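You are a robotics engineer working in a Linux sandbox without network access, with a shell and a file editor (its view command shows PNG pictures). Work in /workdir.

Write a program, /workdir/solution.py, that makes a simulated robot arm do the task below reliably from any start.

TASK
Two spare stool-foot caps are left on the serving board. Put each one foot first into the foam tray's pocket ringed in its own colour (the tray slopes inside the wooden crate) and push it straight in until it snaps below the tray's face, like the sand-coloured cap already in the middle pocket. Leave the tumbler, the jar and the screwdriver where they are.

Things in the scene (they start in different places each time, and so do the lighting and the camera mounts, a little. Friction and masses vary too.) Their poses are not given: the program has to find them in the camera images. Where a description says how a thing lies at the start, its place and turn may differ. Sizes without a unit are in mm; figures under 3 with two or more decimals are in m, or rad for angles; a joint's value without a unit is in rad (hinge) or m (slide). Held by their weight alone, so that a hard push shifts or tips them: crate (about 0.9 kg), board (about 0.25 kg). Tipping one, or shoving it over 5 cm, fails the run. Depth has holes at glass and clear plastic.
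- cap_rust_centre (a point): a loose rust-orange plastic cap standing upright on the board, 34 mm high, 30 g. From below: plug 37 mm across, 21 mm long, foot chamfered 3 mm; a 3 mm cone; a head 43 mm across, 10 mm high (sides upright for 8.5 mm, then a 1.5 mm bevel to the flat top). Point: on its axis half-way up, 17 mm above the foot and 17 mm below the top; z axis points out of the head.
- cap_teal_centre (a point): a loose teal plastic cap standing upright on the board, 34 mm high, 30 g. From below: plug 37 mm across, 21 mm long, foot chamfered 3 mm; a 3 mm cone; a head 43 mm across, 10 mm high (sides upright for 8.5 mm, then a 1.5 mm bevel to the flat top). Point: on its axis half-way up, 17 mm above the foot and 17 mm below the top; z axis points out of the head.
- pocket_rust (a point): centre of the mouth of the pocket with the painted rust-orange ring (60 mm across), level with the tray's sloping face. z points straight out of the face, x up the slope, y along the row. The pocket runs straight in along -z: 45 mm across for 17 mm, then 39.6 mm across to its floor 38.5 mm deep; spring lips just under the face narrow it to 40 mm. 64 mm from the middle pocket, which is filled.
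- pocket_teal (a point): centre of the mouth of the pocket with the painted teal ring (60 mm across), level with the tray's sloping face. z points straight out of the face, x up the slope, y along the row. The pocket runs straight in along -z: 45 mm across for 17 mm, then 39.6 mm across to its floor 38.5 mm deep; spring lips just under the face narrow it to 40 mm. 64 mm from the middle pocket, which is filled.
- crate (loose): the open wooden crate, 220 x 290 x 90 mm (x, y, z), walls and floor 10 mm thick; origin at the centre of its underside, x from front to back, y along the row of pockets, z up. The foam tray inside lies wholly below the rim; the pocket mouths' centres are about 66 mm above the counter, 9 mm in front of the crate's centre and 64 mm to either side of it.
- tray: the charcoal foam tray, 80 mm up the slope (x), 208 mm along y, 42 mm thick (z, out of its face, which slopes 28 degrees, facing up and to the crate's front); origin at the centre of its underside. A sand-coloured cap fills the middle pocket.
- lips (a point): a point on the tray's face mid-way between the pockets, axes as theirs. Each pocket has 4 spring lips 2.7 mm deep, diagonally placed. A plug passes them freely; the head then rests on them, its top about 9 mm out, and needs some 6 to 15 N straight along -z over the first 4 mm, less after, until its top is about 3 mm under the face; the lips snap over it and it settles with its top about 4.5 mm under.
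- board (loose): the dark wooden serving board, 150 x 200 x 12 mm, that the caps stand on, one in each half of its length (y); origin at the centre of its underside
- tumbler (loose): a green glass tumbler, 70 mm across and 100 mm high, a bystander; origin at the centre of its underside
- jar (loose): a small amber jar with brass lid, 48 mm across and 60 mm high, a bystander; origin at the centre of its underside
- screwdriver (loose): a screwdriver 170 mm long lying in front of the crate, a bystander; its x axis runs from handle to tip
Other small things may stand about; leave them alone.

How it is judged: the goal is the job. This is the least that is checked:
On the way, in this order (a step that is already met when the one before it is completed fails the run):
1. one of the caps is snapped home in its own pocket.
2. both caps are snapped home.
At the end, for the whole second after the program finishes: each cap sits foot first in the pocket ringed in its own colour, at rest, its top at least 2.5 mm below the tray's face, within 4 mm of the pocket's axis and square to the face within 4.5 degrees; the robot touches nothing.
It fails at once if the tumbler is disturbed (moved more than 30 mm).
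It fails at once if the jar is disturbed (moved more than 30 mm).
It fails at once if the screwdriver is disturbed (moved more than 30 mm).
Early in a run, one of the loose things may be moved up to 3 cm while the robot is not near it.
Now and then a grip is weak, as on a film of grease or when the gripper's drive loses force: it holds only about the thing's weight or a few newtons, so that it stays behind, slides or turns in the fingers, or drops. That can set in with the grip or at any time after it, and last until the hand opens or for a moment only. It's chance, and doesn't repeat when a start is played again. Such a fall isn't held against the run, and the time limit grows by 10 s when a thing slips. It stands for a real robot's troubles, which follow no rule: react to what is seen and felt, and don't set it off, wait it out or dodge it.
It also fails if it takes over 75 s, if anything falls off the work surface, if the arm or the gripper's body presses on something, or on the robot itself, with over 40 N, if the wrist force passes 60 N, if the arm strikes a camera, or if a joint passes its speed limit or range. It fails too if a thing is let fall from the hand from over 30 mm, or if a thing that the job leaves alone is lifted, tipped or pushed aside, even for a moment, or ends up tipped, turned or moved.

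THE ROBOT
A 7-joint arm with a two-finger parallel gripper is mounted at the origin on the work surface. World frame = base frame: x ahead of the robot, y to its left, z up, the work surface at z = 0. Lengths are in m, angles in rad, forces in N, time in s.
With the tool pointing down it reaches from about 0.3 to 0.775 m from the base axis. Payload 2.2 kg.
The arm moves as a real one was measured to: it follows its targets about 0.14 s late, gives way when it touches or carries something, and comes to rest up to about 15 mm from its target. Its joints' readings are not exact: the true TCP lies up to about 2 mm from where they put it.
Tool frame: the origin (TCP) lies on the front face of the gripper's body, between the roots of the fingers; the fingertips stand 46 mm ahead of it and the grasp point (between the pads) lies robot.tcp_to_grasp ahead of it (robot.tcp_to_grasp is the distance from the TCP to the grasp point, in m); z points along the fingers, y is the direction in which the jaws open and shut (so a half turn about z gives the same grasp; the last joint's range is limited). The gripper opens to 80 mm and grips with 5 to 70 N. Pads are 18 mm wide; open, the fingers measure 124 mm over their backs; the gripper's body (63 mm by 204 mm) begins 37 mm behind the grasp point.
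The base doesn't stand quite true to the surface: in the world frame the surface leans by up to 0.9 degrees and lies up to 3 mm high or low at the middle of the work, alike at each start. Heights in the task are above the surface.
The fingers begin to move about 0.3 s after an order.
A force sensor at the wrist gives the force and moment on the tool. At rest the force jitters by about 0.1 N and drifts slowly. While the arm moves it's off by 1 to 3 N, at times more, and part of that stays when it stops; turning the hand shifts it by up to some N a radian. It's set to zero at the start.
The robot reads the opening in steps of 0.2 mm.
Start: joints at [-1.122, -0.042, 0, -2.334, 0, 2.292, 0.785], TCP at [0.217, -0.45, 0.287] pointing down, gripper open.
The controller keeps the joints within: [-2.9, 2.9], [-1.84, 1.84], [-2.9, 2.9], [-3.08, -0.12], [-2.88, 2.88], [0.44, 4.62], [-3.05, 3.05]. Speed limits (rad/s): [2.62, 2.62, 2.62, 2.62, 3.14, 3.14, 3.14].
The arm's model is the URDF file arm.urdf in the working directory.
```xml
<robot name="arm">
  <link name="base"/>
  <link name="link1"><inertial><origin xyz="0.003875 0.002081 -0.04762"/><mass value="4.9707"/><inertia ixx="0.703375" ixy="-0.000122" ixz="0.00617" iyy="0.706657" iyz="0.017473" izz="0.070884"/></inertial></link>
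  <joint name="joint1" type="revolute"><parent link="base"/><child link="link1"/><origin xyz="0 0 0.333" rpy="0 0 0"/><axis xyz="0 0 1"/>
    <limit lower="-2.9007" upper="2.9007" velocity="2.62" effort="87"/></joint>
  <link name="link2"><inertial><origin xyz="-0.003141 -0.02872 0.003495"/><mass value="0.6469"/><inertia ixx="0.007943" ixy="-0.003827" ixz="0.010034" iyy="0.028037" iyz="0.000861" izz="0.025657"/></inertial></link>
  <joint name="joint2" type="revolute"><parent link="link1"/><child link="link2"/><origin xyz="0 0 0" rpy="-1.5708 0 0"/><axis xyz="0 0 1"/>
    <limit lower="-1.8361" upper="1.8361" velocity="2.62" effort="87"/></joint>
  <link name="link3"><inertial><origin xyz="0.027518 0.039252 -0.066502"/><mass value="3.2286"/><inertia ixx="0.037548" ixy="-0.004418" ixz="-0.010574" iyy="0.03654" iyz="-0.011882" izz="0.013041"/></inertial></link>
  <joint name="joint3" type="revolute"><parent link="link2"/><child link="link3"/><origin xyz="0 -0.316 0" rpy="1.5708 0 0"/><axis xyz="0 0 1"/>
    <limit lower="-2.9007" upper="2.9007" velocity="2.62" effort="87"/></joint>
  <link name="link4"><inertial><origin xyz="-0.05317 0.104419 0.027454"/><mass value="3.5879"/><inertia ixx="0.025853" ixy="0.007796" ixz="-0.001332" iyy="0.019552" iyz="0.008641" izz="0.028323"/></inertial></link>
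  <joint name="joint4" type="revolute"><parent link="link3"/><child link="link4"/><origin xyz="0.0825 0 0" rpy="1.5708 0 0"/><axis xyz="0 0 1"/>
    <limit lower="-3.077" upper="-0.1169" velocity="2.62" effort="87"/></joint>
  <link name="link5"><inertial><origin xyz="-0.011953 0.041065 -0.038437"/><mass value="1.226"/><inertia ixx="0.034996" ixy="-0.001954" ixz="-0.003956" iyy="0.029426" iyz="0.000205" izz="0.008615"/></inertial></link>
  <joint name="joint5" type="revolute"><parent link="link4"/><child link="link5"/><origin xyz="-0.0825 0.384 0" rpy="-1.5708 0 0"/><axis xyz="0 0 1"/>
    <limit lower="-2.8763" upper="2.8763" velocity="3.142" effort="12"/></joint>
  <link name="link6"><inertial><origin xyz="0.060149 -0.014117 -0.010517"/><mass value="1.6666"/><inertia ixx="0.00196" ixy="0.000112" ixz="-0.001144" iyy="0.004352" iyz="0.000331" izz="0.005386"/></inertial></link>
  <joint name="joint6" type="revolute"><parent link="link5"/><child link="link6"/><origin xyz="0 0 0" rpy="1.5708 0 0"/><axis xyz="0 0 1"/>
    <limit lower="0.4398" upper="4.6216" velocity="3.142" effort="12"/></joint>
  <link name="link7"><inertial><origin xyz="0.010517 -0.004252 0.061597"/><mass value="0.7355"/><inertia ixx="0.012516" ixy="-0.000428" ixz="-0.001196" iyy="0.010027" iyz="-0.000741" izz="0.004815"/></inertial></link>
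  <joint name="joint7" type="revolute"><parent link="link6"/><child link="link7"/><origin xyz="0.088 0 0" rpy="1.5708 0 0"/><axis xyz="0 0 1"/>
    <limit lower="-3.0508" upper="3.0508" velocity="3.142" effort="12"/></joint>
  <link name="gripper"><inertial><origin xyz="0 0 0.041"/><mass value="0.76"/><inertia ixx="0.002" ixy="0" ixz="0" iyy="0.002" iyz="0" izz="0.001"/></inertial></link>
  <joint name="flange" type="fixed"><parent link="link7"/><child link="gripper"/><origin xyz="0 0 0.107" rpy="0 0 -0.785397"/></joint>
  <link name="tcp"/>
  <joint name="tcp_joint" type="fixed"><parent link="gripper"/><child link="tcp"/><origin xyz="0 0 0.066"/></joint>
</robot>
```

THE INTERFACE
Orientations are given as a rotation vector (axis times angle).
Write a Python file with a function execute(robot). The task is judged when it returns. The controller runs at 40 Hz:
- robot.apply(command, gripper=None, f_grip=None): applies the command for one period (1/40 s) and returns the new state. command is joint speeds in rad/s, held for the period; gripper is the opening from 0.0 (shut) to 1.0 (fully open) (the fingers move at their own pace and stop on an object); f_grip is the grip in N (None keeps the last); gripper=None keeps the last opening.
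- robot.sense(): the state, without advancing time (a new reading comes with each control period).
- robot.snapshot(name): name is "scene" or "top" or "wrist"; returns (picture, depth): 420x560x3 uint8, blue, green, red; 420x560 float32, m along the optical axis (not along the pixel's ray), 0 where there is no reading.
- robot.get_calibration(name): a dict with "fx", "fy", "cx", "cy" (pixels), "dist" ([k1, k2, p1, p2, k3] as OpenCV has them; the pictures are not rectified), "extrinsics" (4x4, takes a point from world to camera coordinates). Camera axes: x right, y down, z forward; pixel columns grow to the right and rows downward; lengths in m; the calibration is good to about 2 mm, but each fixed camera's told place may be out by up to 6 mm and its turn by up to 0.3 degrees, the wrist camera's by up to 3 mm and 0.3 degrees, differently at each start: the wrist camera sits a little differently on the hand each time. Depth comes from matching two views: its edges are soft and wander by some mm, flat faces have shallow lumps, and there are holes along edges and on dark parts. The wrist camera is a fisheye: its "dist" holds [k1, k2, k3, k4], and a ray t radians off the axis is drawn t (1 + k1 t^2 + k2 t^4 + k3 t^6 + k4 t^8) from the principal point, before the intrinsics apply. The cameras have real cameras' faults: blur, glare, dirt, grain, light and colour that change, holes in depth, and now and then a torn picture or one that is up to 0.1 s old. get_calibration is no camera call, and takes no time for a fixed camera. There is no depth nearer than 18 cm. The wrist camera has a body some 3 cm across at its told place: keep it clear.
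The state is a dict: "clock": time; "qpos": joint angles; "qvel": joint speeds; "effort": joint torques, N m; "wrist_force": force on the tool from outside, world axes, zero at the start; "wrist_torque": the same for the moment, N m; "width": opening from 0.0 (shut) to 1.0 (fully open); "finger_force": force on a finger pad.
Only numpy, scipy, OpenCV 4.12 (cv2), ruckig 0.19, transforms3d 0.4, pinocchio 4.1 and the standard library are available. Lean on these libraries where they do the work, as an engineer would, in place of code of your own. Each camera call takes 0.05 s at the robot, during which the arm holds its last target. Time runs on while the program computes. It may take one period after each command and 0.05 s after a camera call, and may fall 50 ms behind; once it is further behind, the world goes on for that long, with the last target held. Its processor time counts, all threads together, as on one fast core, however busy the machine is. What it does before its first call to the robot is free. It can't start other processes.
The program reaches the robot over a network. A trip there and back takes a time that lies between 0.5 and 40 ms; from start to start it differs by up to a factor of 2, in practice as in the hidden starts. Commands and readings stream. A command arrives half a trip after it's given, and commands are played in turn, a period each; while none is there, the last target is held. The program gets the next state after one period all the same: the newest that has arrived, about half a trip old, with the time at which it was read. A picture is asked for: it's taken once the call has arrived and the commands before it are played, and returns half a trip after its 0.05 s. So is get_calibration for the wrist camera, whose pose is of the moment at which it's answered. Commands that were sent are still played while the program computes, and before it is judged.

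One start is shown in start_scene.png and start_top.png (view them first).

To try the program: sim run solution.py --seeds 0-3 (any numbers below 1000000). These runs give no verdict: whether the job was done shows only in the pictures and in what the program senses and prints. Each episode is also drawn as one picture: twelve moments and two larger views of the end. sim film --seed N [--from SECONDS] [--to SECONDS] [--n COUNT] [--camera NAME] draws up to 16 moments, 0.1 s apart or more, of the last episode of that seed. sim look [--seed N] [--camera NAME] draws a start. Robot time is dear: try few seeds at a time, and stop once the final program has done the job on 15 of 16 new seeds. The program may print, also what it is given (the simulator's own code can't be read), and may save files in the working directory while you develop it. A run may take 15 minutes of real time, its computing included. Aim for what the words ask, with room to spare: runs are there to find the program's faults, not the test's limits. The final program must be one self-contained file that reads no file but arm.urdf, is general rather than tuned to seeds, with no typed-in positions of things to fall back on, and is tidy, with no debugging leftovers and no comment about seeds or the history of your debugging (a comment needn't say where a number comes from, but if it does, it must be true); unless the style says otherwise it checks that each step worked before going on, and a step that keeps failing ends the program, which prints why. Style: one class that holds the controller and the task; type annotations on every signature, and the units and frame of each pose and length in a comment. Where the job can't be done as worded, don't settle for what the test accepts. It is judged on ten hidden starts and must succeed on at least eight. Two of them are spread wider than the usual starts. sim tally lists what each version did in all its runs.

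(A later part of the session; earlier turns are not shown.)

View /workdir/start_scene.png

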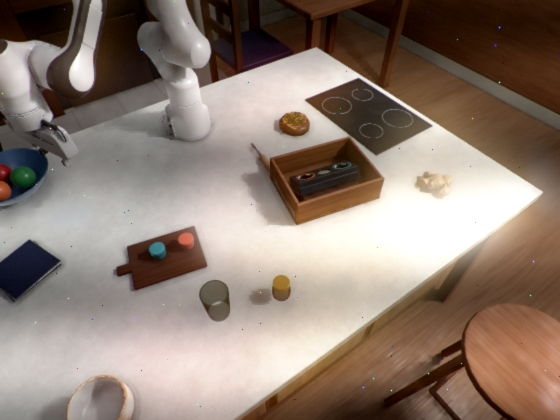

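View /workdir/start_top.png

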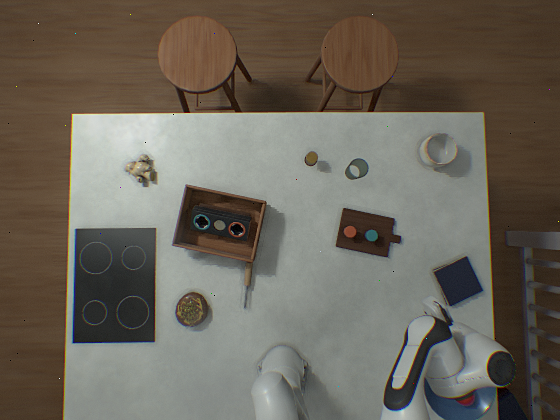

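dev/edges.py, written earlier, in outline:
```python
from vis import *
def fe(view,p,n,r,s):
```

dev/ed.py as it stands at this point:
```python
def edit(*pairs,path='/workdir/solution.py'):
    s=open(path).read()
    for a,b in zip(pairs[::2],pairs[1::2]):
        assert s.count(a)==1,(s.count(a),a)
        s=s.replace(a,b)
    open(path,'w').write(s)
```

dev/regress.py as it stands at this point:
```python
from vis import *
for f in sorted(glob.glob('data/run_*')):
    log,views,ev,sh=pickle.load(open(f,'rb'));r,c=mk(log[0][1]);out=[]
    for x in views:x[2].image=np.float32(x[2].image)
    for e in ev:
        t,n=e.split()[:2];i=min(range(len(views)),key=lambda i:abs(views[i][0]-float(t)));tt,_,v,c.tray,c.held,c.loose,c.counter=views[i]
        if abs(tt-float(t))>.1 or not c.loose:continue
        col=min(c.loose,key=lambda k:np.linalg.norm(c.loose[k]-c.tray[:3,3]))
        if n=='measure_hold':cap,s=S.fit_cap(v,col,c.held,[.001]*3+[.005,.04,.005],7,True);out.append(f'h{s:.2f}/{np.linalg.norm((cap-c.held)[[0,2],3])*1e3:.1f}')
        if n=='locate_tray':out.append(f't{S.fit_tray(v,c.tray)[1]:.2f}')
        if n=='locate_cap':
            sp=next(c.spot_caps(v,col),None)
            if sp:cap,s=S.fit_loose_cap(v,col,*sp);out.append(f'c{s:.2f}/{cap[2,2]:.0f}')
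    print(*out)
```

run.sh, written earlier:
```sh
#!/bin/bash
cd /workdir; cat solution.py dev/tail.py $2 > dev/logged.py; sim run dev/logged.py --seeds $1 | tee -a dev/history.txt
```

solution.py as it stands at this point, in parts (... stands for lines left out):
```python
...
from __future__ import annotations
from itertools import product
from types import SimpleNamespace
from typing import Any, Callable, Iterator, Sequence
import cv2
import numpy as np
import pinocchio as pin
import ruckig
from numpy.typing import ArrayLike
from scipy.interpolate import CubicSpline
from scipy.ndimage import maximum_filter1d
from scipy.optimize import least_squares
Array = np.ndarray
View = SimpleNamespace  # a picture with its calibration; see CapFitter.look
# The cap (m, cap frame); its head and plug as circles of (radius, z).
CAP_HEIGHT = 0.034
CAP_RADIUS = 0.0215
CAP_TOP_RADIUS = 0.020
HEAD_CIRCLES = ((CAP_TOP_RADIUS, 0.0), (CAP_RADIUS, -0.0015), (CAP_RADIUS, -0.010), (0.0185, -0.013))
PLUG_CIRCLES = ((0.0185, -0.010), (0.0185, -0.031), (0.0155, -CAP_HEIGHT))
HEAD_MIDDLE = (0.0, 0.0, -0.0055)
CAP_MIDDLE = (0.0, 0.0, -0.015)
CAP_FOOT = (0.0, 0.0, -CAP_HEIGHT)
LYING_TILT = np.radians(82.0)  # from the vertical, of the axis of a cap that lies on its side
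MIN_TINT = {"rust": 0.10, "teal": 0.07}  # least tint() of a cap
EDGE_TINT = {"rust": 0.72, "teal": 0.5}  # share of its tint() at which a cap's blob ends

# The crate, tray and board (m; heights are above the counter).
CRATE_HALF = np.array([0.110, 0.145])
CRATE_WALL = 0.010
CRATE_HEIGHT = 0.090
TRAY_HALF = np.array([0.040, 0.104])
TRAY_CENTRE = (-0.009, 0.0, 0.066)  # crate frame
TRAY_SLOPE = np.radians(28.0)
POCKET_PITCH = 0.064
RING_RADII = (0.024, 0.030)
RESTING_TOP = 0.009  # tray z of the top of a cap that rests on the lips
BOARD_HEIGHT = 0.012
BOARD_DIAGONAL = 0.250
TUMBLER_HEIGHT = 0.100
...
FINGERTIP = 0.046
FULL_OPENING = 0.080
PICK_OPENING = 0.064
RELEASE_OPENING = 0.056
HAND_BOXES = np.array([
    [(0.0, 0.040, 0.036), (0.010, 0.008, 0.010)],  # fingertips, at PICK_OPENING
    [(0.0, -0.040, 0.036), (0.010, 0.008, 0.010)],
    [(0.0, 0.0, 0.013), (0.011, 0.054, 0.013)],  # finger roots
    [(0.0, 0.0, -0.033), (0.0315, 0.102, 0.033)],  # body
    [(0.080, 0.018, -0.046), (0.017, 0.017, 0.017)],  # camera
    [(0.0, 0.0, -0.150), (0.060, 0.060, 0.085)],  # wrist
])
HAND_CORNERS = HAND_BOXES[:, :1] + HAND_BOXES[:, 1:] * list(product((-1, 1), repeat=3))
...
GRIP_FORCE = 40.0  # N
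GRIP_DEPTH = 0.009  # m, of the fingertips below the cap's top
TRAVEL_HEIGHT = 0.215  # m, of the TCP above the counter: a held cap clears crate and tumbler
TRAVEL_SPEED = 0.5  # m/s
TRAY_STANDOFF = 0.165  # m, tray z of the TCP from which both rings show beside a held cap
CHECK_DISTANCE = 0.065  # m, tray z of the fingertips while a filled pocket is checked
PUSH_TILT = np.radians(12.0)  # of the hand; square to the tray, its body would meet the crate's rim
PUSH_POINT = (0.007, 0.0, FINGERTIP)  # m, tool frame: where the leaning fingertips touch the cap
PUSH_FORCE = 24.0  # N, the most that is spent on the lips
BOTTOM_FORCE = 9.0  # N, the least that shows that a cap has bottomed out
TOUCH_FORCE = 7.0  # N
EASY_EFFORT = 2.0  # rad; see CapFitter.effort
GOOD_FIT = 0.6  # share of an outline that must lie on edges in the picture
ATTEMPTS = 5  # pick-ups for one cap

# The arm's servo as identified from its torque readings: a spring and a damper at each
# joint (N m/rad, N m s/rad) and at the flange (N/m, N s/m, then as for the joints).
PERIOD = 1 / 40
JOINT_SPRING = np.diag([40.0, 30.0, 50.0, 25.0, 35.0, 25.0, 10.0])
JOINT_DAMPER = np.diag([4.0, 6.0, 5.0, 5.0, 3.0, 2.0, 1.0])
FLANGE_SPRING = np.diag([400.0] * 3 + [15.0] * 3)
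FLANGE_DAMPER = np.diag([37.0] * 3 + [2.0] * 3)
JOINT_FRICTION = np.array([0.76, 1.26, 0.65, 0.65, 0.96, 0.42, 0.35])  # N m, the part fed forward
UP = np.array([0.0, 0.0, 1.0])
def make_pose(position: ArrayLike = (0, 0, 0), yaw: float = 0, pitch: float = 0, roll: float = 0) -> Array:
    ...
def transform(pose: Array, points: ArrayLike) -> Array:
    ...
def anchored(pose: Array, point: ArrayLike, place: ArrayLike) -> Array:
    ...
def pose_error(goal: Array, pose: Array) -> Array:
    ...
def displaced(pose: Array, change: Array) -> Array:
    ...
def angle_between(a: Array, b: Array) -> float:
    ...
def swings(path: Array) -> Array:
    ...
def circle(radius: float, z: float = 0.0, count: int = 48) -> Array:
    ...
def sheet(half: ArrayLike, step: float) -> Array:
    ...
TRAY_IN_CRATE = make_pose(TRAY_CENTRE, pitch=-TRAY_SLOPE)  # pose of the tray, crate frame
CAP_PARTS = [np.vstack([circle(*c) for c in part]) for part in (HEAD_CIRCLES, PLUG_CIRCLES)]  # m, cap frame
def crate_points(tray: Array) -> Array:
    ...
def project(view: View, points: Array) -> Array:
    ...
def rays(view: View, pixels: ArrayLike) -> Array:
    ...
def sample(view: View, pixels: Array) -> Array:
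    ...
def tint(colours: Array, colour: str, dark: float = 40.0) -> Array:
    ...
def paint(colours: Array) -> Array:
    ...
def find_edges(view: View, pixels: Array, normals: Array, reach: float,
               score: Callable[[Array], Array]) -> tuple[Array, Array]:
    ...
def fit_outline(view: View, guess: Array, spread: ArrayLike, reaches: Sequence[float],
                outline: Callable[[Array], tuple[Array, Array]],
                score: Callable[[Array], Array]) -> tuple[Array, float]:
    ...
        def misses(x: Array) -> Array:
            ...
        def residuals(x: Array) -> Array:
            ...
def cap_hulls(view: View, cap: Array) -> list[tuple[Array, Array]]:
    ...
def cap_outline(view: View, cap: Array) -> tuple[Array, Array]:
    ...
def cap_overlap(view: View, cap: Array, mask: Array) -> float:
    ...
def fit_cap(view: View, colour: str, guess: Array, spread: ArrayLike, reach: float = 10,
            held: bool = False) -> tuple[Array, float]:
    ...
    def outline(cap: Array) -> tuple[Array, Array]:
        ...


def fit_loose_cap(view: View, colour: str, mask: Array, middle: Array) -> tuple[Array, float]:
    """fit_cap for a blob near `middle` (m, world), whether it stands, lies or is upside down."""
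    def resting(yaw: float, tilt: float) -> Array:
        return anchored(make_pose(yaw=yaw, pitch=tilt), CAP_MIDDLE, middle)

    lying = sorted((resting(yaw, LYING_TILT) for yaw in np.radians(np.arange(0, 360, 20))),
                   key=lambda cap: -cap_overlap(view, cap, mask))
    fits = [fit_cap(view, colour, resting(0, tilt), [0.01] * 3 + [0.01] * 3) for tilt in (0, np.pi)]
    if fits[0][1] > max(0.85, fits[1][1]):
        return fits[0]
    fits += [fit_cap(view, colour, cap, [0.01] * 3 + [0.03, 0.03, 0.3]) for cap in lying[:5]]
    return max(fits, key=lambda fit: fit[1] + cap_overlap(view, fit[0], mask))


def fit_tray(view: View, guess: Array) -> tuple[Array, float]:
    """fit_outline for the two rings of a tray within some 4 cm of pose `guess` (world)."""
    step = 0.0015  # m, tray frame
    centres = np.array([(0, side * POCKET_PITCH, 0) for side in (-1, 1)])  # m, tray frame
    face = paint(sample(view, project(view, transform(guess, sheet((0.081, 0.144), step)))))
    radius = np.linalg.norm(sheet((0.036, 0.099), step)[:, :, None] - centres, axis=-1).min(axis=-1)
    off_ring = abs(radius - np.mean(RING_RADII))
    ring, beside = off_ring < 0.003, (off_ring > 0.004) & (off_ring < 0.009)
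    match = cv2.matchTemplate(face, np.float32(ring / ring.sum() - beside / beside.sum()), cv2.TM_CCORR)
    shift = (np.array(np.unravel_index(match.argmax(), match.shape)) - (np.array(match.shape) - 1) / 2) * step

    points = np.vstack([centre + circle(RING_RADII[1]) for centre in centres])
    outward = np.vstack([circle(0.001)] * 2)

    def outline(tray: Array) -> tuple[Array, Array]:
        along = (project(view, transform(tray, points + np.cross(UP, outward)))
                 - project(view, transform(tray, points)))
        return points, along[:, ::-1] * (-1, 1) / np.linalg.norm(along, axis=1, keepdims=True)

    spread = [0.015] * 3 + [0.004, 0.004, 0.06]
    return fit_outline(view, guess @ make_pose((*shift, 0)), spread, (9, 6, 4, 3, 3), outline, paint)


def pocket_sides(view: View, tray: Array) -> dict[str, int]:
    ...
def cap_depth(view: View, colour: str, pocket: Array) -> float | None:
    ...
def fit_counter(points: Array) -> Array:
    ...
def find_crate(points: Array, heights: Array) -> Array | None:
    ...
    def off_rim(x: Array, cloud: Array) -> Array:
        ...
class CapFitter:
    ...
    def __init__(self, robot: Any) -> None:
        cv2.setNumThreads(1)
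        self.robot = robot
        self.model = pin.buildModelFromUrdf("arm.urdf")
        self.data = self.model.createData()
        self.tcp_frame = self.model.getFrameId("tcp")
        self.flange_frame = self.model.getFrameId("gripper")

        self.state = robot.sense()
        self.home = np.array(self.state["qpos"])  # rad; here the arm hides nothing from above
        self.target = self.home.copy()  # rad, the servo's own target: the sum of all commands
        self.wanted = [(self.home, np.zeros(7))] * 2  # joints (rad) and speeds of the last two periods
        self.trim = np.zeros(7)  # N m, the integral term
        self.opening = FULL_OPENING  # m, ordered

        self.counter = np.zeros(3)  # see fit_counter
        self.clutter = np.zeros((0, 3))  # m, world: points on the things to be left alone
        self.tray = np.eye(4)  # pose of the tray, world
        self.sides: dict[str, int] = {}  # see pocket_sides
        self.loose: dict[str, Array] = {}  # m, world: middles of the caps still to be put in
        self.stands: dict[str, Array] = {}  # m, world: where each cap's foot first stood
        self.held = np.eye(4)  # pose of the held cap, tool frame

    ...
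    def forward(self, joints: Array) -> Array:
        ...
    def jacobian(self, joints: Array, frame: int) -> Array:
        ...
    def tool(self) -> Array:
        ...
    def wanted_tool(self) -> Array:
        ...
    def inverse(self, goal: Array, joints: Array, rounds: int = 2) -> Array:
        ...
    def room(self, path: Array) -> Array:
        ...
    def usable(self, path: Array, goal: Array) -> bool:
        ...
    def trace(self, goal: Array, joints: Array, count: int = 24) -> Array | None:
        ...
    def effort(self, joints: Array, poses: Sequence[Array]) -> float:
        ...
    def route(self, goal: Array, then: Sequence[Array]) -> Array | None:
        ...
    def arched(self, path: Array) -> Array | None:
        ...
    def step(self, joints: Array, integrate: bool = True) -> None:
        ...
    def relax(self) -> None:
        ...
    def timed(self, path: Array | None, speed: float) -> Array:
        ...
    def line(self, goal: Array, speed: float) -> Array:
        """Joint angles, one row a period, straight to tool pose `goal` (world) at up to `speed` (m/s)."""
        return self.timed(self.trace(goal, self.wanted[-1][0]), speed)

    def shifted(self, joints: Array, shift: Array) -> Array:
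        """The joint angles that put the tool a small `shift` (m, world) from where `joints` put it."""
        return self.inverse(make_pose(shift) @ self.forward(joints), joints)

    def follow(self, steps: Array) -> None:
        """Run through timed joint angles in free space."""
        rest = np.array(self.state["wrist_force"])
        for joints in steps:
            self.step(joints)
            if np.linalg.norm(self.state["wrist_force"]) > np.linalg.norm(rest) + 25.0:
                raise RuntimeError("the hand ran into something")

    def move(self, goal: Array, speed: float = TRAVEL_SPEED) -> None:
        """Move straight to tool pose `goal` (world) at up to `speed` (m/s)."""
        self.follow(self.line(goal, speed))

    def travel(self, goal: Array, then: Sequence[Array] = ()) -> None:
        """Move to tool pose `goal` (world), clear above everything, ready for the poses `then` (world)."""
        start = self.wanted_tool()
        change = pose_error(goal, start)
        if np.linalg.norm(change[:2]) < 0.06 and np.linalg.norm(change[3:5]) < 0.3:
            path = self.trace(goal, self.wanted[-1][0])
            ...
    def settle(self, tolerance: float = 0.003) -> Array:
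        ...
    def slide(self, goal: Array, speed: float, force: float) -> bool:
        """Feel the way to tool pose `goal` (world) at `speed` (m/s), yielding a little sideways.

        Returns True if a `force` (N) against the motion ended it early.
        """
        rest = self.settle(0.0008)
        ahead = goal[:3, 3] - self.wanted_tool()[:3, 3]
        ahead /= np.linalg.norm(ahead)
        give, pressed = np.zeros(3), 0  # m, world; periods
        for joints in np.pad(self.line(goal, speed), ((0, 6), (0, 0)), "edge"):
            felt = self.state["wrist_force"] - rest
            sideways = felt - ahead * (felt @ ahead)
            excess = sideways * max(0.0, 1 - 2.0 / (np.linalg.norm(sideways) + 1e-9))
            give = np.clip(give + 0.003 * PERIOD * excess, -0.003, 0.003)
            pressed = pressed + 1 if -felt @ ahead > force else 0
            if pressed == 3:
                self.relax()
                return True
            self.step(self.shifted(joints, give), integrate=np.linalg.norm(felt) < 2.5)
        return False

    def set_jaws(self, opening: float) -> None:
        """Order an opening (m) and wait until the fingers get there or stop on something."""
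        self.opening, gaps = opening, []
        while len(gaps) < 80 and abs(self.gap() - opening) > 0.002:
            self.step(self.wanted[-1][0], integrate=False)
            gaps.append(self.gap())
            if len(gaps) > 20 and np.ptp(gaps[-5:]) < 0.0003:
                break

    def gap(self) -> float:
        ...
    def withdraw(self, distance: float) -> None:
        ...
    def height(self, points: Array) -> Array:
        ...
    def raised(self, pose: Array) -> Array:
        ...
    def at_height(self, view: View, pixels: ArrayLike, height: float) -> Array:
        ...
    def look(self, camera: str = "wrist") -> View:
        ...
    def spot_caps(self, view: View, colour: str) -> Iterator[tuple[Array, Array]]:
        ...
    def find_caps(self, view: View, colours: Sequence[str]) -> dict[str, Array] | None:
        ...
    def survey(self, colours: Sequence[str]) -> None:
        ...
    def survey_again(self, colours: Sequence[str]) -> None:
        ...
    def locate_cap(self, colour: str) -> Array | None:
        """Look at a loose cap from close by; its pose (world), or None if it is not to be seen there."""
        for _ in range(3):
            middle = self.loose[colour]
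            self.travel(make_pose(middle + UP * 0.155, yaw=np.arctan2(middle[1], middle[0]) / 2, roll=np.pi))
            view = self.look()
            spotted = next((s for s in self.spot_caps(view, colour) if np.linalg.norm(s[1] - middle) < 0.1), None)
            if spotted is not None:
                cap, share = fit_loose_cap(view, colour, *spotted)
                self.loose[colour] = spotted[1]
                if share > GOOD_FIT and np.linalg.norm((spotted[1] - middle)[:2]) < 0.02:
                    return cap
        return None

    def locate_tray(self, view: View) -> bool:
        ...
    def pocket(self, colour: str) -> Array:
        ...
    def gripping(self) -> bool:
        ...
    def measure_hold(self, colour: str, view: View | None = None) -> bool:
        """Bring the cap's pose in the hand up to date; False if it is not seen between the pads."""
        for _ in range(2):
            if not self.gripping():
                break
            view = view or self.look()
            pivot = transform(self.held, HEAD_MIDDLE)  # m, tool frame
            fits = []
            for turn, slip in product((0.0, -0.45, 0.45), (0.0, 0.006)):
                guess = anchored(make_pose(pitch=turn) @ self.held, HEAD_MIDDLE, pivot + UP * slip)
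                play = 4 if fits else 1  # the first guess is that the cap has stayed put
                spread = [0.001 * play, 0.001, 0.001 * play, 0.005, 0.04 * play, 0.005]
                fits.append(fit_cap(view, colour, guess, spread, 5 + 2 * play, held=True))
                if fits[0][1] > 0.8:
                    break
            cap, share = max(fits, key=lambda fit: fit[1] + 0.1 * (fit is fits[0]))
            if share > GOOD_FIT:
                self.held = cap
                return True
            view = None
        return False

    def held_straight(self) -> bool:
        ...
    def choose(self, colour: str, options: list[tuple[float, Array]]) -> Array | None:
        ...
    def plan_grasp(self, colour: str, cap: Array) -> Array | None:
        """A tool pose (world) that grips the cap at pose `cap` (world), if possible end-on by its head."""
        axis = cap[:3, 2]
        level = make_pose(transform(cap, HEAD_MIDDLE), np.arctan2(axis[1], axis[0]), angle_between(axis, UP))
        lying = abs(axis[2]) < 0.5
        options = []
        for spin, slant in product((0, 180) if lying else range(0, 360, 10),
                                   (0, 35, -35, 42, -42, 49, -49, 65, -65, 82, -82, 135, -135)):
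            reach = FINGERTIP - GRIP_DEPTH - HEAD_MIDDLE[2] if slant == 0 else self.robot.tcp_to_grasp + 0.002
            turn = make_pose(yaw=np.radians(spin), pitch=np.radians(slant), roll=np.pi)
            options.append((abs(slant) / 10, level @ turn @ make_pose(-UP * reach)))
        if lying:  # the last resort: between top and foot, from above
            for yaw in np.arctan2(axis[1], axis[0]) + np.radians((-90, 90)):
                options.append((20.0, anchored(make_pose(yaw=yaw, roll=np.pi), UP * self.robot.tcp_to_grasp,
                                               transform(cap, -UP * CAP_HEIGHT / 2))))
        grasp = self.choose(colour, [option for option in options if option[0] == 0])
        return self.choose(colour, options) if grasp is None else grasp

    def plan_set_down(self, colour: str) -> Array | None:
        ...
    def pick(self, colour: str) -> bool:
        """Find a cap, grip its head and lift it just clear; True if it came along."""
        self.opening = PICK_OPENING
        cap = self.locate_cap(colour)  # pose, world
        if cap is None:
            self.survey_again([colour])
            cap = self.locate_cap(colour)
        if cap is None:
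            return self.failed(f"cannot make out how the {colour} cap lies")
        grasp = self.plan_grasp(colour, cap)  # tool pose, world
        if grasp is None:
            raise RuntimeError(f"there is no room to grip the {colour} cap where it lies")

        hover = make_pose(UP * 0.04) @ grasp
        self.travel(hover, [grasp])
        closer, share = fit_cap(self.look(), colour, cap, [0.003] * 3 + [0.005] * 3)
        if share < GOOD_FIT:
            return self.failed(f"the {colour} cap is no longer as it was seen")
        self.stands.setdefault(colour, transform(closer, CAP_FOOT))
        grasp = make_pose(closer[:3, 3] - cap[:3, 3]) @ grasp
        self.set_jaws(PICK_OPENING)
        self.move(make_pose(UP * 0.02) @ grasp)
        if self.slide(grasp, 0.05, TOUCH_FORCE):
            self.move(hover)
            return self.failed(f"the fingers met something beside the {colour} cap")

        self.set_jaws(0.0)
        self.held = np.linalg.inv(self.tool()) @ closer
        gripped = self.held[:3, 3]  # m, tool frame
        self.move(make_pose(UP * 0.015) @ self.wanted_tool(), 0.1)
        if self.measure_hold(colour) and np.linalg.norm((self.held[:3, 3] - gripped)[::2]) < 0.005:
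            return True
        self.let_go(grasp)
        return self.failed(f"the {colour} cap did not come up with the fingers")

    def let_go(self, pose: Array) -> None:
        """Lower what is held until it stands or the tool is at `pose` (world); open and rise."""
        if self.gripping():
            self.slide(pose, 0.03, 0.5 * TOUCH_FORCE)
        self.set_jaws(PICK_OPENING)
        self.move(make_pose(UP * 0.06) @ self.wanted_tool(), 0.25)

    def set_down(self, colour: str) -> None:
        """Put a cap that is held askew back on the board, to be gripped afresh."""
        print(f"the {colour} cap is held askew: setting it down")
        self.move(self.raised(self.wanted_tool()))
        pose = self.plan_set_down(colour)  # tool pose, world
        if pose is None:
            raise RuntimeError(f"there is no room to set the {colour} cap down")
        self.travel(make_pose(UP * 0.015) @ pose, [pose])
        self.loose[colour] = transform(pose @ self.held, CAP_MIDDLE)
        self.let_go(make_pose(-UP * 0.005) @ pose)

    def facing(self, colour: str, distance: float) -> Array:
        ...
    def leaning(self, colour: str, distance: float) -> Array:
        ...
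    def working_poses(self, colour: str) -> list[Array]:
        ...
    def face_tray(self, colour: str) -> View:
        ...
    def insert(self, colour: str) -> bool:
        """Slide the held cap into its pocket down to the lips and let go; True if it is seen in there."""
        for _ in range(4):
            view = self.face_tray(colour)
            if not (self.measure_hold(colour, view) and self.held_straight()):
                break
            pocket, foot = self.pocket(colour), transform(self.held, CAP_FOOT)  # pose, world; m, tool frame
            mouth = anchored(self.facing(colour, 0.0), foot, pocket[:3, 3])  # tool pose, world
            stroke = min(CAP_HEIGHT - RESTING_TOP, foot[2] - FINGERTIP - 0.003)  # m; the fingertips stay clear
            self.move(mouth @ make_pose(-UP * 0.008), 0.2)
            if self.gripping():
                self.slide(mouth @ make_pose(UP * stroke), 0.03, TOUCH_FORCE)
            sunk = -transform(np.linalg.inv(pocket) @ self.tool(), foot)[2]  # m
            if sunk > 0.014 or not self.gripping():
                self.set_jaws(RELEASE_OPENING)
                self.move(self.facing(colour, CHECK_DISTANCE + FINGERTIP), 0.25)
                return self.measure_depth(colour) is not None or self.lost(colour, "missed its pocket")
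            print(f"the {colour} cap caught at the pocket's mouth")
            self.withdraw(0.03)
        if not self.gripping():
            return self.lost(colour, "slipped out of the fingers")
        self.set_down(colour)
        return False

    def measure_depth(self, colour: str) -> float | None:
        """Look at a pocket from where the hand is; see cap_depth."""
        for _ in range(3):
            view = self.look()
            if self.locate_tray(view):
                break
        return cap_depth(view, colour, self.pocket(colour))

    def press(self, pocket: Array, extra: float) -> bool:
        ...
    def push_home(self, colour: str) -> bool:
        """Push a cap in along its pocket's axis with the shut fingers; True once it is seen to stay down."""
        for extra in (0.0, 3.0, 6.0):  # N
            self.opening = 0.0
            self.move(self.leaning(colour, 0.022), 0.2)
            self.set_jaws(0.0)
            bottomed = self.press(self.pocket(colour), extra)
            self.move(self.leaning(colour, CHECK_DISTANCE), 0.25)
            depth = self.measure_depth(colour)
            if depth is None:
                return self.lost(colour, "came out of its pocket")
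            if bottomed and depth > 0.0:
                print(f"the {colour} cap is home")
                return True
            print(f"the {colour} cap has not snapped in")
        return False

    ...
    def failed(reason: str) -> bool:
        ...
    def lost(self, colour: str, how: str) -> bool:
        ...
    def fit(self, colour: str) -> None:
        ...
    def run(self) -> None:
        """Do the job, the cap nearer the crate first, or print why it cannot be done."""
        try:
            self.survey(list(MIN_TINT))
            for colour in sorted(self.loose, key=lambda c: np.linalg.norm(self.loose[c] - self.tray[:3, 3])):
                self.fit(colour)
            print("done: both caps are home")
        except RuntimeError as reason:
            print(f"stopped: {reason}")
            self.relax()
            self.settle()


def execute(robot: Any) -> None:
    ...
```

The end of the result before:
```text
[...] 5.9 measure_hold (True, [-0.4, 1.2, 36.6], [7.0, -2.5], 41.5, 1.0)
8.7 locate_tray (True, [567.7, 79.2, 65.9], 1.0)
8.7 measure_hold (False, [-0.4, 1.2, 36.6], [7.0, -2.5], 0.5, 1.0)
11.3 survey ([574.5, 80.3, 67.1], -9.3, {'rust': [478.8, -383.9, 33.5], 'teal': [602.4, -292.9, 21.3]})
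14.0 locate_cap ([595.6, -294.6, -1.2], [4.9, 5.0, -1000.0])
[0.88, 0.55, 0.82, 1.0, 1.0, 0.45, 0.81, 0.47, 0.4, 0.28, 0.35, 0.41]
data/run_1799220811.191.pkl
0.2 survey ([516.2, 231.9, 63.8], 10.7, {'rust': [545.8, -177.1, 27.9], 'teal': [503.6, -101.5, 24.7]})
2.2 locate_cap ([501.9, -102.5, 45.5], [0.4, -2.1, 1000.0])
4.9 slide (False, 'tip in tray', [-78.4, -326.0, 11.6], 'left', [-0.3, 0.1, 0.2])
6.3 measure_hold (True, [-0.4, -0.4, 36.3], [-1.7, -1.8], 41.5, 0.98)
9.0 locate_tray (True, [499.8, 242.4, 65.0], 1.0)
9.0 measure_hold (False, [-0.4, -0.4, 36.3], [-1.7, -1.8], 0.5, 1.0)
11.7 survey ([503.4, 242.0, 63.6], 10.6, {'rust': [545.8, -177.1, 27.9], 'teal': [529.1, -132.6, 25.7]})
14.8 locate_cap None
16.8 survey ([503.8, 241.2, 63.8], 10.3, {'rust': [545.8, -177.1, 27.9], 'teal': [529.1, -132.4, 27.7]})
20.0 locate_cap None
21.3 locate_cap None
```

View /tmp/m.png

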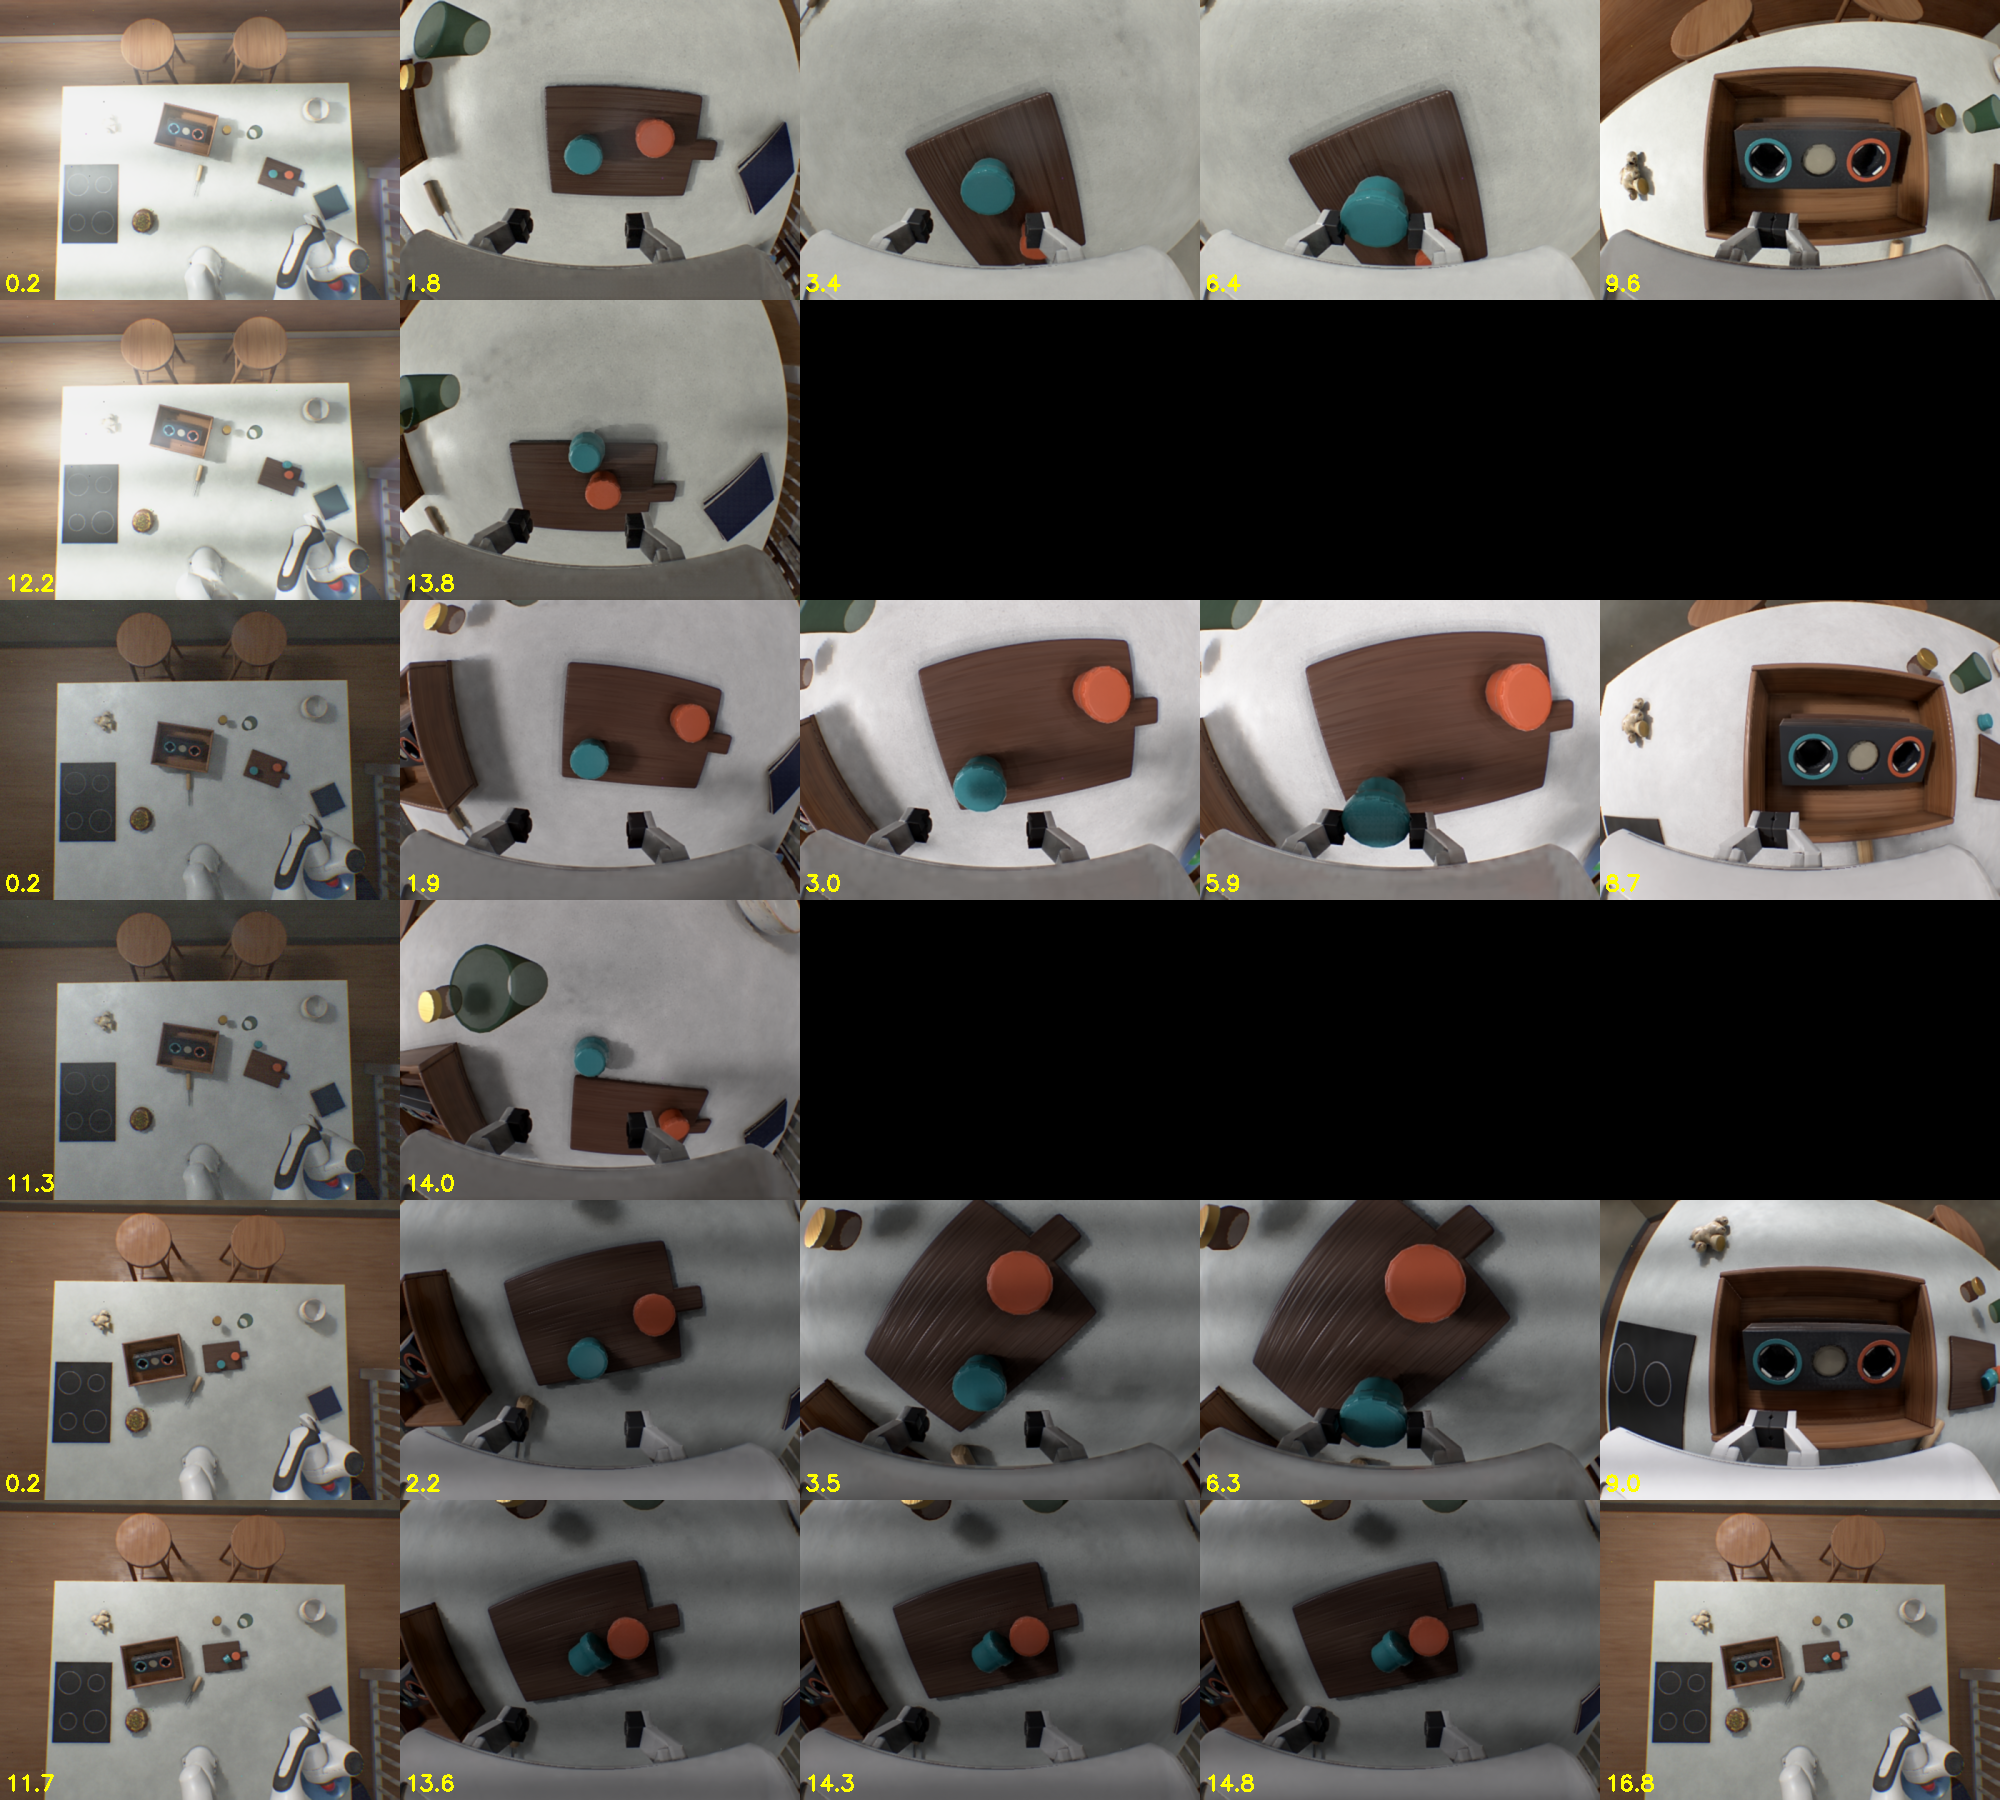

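```bash
cd /workdir; cat > dev/j.py <<'E'
from edges import *
log,views,ev,sh=pickle.load(open('data/run_1799220811.191.pkl','rb'));print(sh[:30])
r,c=mk(log[0][1]);_,_,v,c.tray,c.held,c.loose,c.counter=views[7];v.image=np.float32(v.image)
m,mid=next(c.spot_caps(v,'teal'));print(mid);A=[];f0=S.fit_cap
def fc(*a,**k):
    cap,s=f0(*a,**k);A.append(cv2.convertScaleAbs(draw((400,400),f'{s:.2f} {S.cap_overlap(v,cap,m):.2f} {cap[:3,2].round(2)}'),alpha=2.5));return cap,s
S.fit_cap=fc;print(S.fit_loose_cap(v,'teal',m,mid))
x,y,w,h=cv2.boundingRect(m);A.append(cv2.resize(np.dstack([m*255]*3)[y-15:y+h+15,x-15:x+w+15],(400,400)))
while len(A)%4:A.append(A[0]*0)
cv2.imwrite('/tmp/m.png',np.vstack([np.hstack(A[i:i+4]) for i in range(0,len(A),4)]))
E
python3 dev/j.py
```

View /tmp/m.png

```text
[0.91, 0.51, 0.93, 0.98, 1.0, 0.41, 0.36, 0.36, 0.38, 0.44, 0.42, 0.36, 0.52, 0.35, 0.37, 0.44, 0.35, 0.51, 0.57, 0.55, 0.36, 0.4, 0.44, 0.49, 0.46, 0.6, 0.5, 0.37, 0.45, 0.39]
[ 0.5289 -0.1306  0.0348]
(array([[ 0.126 , -0.5273,  0.8403,  0.5224],
       [ 0.076 ,  0.8497,  0.5218, -0.1129],
       [-0.9891, -0.0019,  0.1471, -0.0061],
       [ 0.    ,  0.    ,  0.    ,  1.    ]]), 0.5714285714285714)
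```

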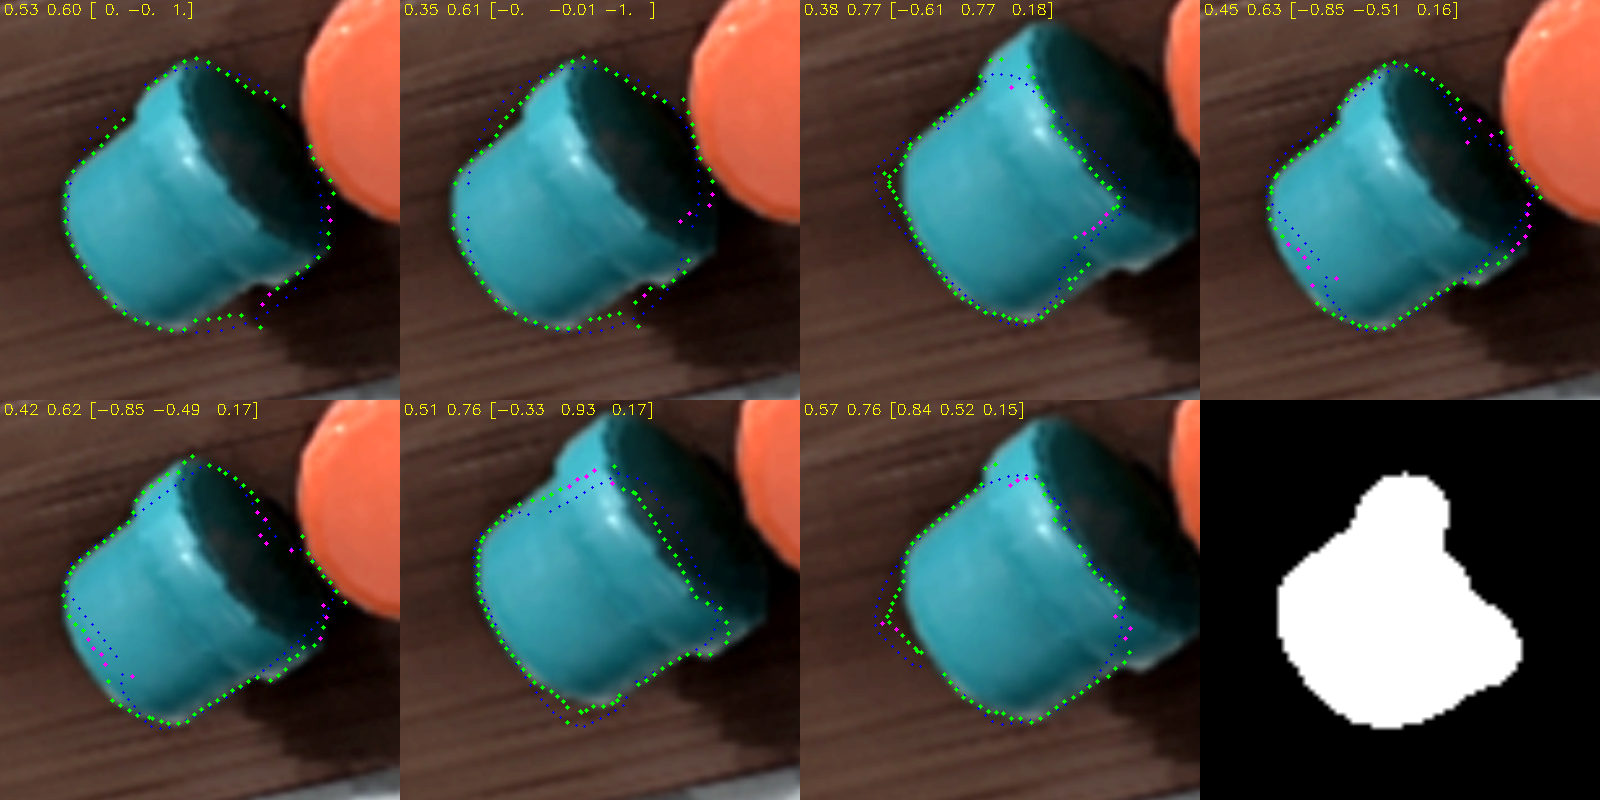

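```bash
cd /workdir/dev; python3 - <<'E'
from ed import edit
s=open('../solution.py').read()
def between(a,b):return s[s.index(a):s.index(b)]
edit(between('    lying = sorted(','def fit_tray('),
'''    fits = [fit_cap(view, colour, resting(0, tilt), [0.01, 0.01, 0.004, 0.01, 0.01, 0.01]) for tilt in (0, np.pi)]
    if fits[0][1] > max(0.8, fits[1][1]):
        return fits[0]
    fits += [fit_cap(view, colour, resting(yaw, LYING_TILT), [0.005, 0.005, 0.001, 0.02, 0.02, 0.2], 6)
             for yaw in np.radians(np.arange(0, 360, 30))]
    return max(fits, key=lambda fit: fit[1] + 0.5 * cap_overlap(view, fit[0], mask))


''',
'''        for _ in range(3):
            middle = self.loose[colour]
            self.travel(make_pose(middle + UP * 0.155, yaw=np.arctan2(middle[1], middle[0]) / 2, roll=np.pi))
''','''        for turn in (0.0, -0.5, 0.7):  # of the hand, for another side of the cap
            middle = self.loose[colour]
            self.travel(make_pose(middle + UP * 0.16, np.arctan2(middle[1], middle[0]) / 2 + turn, roll=np.pi))
''',
'''            if spotted is not None:
                cap, share = fit_loose_cap(view, colour, *spotted)
                self.loose[colour] = spotted[1]
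                if share > GOOD_FIT and np.linalg.norm((spotted[1] - middle)[:2]) < 0.02:
                    return cap
''','''            if spotted is not None:
                cap, share = fit_loose_cap(view, colour, *spotted)
                self.loose[colour] = spotted[1]
                if share > GOOD_FIT and np.linalg.norm((spotted[1] - middle)[:2]) < 0.025:
                    return cap
            elif turn < 0:
                self.survey_again([colour])
''','or None if it is not to be seen there.','or None if that cannot be made out.',
'''        if cap is None:
            self.survey_again([colour])
            cap = self.locate_cap(colour)
        if cap is None:
            return self.failed(f"cannot make out how the {colour} cap lies")
        grasp = self.plan_grasp(colour, cap)  # tool pose, world
        if grasp is None:
            raise RuntimeError(f"there is no room to grip the {colour} cap where it lies")
''','''        grasp = None if cap is None else self.plan_grasp(colour, cap)  # tool pose, world
        if grasp is None:
            self.loose[colour] = self.loose.pop(colour)  # the other cap goes first: it may be in the way
            return self.failed(f"cannot {'make out' if cap is None else 'get at'} the {colour} cap where it lies")
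''',
'''        level = make_pose(transform(cap, HEAD_MIDDLE), np.arctan2''','''        gripped = transform(cap, HEAD_MIDDLE if axis[2] > -0.5 else PLUG_MIDDLE)  # m, world
        level = make_pose(gripped, np.arctan2''',
'CAP_MIDDLE = ','PLUG_MIDDLE = (0.0, 0.0, -0.024)\nCAP_MIDDLE = ',
'82, -82, 135, -135)','82, -82, 130, -130, 137, -137)',
between('    def follow(','    def move('),
'''    def follow(self, steps: Array) -> None:
        """Run through timed joint angles in free space; brake and raise InterruptedError on losing a cap."""
        limit = np.linalg.norm(self.state["wrist_force"]) + 25.0  # N
        for index, joints in enumerate(steps):
            self.step(joints)
            if np.linalg.norm(self.state["wrist_force"]) > limit:
                raise RuntimeError("the hand ran into something")
            if self.carrying and not self.gripping():
                for at in index + np.cumsum(np.linspace(1.0, 0.0, 18)):
                    self.step(np.array([np.interp(at, np.arange(len(steps)), column) for column in steps.T]))
                raise InterruptedError("slipped out of the fingers")

''',
'''        self.opening, gaps = opening, []
''','''        self.opening, self.carrying, gaps = opening, False, []
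''','''# m, ordered
''','''# m, ordered
        self.carrying = False  # whether a cap ought to be between the fingers
''',
''' < 0.005:
            return True
''',''' < 0.005:
            self.carrying = True
            return True
''',
'''            if self.gripping():
                self.slide(mouth''','''            self.slide(mouth''',
'''                return self.measure_depth(colour) is not None or self.lost(colour, "missed its pocket")
''','''                if self.measure_depth(colour) is None:
                    raise InterruptedError("missed its pocket")
                return True
''','return self.lost(colour, "slipped out of the fingers")','raise InterruptedError("slipped out of the fingers")',
'return self.lost(colour, "came out of its pocket")','raise InterruptedError("came out of its pocket")',
'True if it is seen in there.','False if it had to be set down.',
between('    def lost(','            print("done'),
'''    def attempt(self, colour: str) -> bool:
        """Pick a cap up once; True if that got it to the bottom of its pocket."""
        try:
            if not self.pick(colour):
                return False
            if self.held_straight():
                return self.insert(colour) and self.push_home(colour)
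            self.set_down(colour)
        except InterruptedError as how:
            print(f"the {colour} cap {how}")
            self.carrying = False
            self.survey_again([colour])
        return False

    def run(self) -> None:
        """Do the job, the cap nearer the crate first, or print why it cannot be done."""
        try:
            self.survey(list(MIN_TINT))
            self.loose = dict(sorted(self.loose.items(), key=lambda cap: np.linalg.norm(cap[1] - self.tray[:3, 3])))
            attempts = dict.fromkeys(self.loose, 0)
            while self.loose:
                colour = next(iter(self.loose))
                if attempts[colour] == ATTEMPTS:
                    raise RuntimeError(f"the {colour} cap is not home after {ATTEMPTS} attempts")
                attempts[colour] += 1
                if self.attempt(colour):
                    del self.loose[colour]
''','ATTEMPTS = 5','ATTEMPTS = 6','still to be put in','still to be put in, in order',
'''        self.move(self.raised(self.wanted_tool()))
        pose = self.plan_set''','''        pose = self.plan_set''',
'self.move(make_pose(UP * 0.06) @ self.wanted_tool(), 0.25)','self.move(self.raised(self.wanted_tool()))')
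E
cd ..; python3 dev/j.py; python3 dev/regress.py | cut -c1-200 | grep -o 'c[0-9./-]*' | tr '\n' ' '; dev/run.sh 11-13 dev/drop.py
```

```text
[0.91, 0.51, 0.93, 0.98, 1.0, 0.41, 0.36, 0.36, 0.38, 0.44, 0.42, 0.36, 0.52, 0.35, 0.37, 0.44, 0.35, 0.51, 0.57, 0.55, 0.36, 0.4, 0.44, 0.49, 0.46, 0.6, 0.5, 0.37, 0.45, 0.39]
[ 0.5289 -0.1306  0.0348]
(array([[ 0.0858,  0.8284,  0.5535,  0.539 ],
       [-0.1301,  0.5601, -0.8182, -0.1491],
       [-0.9878, -0.0018,  0.1558,  0.0368],
       [ 0.    ,  0.    ,  0.    ,  1.    ]]), 0.8181818181818182)
c0.98/1 c1.00/1 c0.92/1 c0.94/1 c0.87/1 c0.92/1 c0.98/1 c0.92/1 c0.98/1 c0.94/1 c0.98/1 c0.94/1 c0.98/1 c0.97/1 c0.98/1 c0.97/1 c0.94/1 c1.00/1 c0.88/1 c0.92/1 c0.90/1 c0.81/1 c0.52/0 c0.94/1 c0.96/0 c0.97/0 c0.95/1 c0.95/1 c0.81/1 c0.90/-1 c0.88/1 c0.78/-1 c0.90/1 c0.84/0 c0.84/0 c0.82/0 c0.83/0 c0.82/0 c0.83/0 c0.79/0 c0.83/0 seed 11: ran (35.82 s, 1.31 s of it while the program computed)
  peaks (forces smoothed over 0.04 s; joint_speed as a share of its limit): {'wrist_N': 10.85, 'joint_speed': 0.55}
  printed:
    the teal cap slipped out of the fingers
    cannot get at the teal cap where it lies
    the rust cap is home
    cannot get at the teal cap where it lies
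    cannot get at the teal cap where it lies
    cannot get at the teal cap where it lies
    cannot get at the teal cap where it lies
    stopped: the teal cap is not home after 6 attempts
    log data/run_1799221133.629.pkl end 34.5167
seed 12: stopped at 75.00 s: out of time (75.0 s, 1.0 s of it while the program computed)
  peaks (forces smoothed over 0.04 s; joint_speed as a share of its limit): {'wrist_N': 13.51, 'joint_speed': 0.66}
  printed:
    the teal cap slipped out of the fingers
    the teal cap is held askew: setting it down
    the teal cap is held askew: setting it down
    the teal cap is held askew: setting it down
    the teal cap is home
    log data/run_1799221189.758.pkl end 74.975
seed 13: ran (59.8 s, 0.64 s of it while the program computed)
  peaks (forces smoothed over 0.04 s; joint_speed as a share of its limit): {'wrist_N': 11.63, 'joint_speed': 0.55}
  printed:
    the teal cap slipped out of the fingers
    the teal cap is held askew: setting it down
    the teal cap is home
    the rust cap is home
    done: both caps are home
    log data/run_1799221179.480.pkl end 58.4083
seed 11 drawn, picture: /workdir/pics/film_22_11.png
seed 12 drawn, picture: /workdir/pics/film_22_12.png
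seed 13 drawn, picture: /workdir/pics/film_22_13.png
3 run
```

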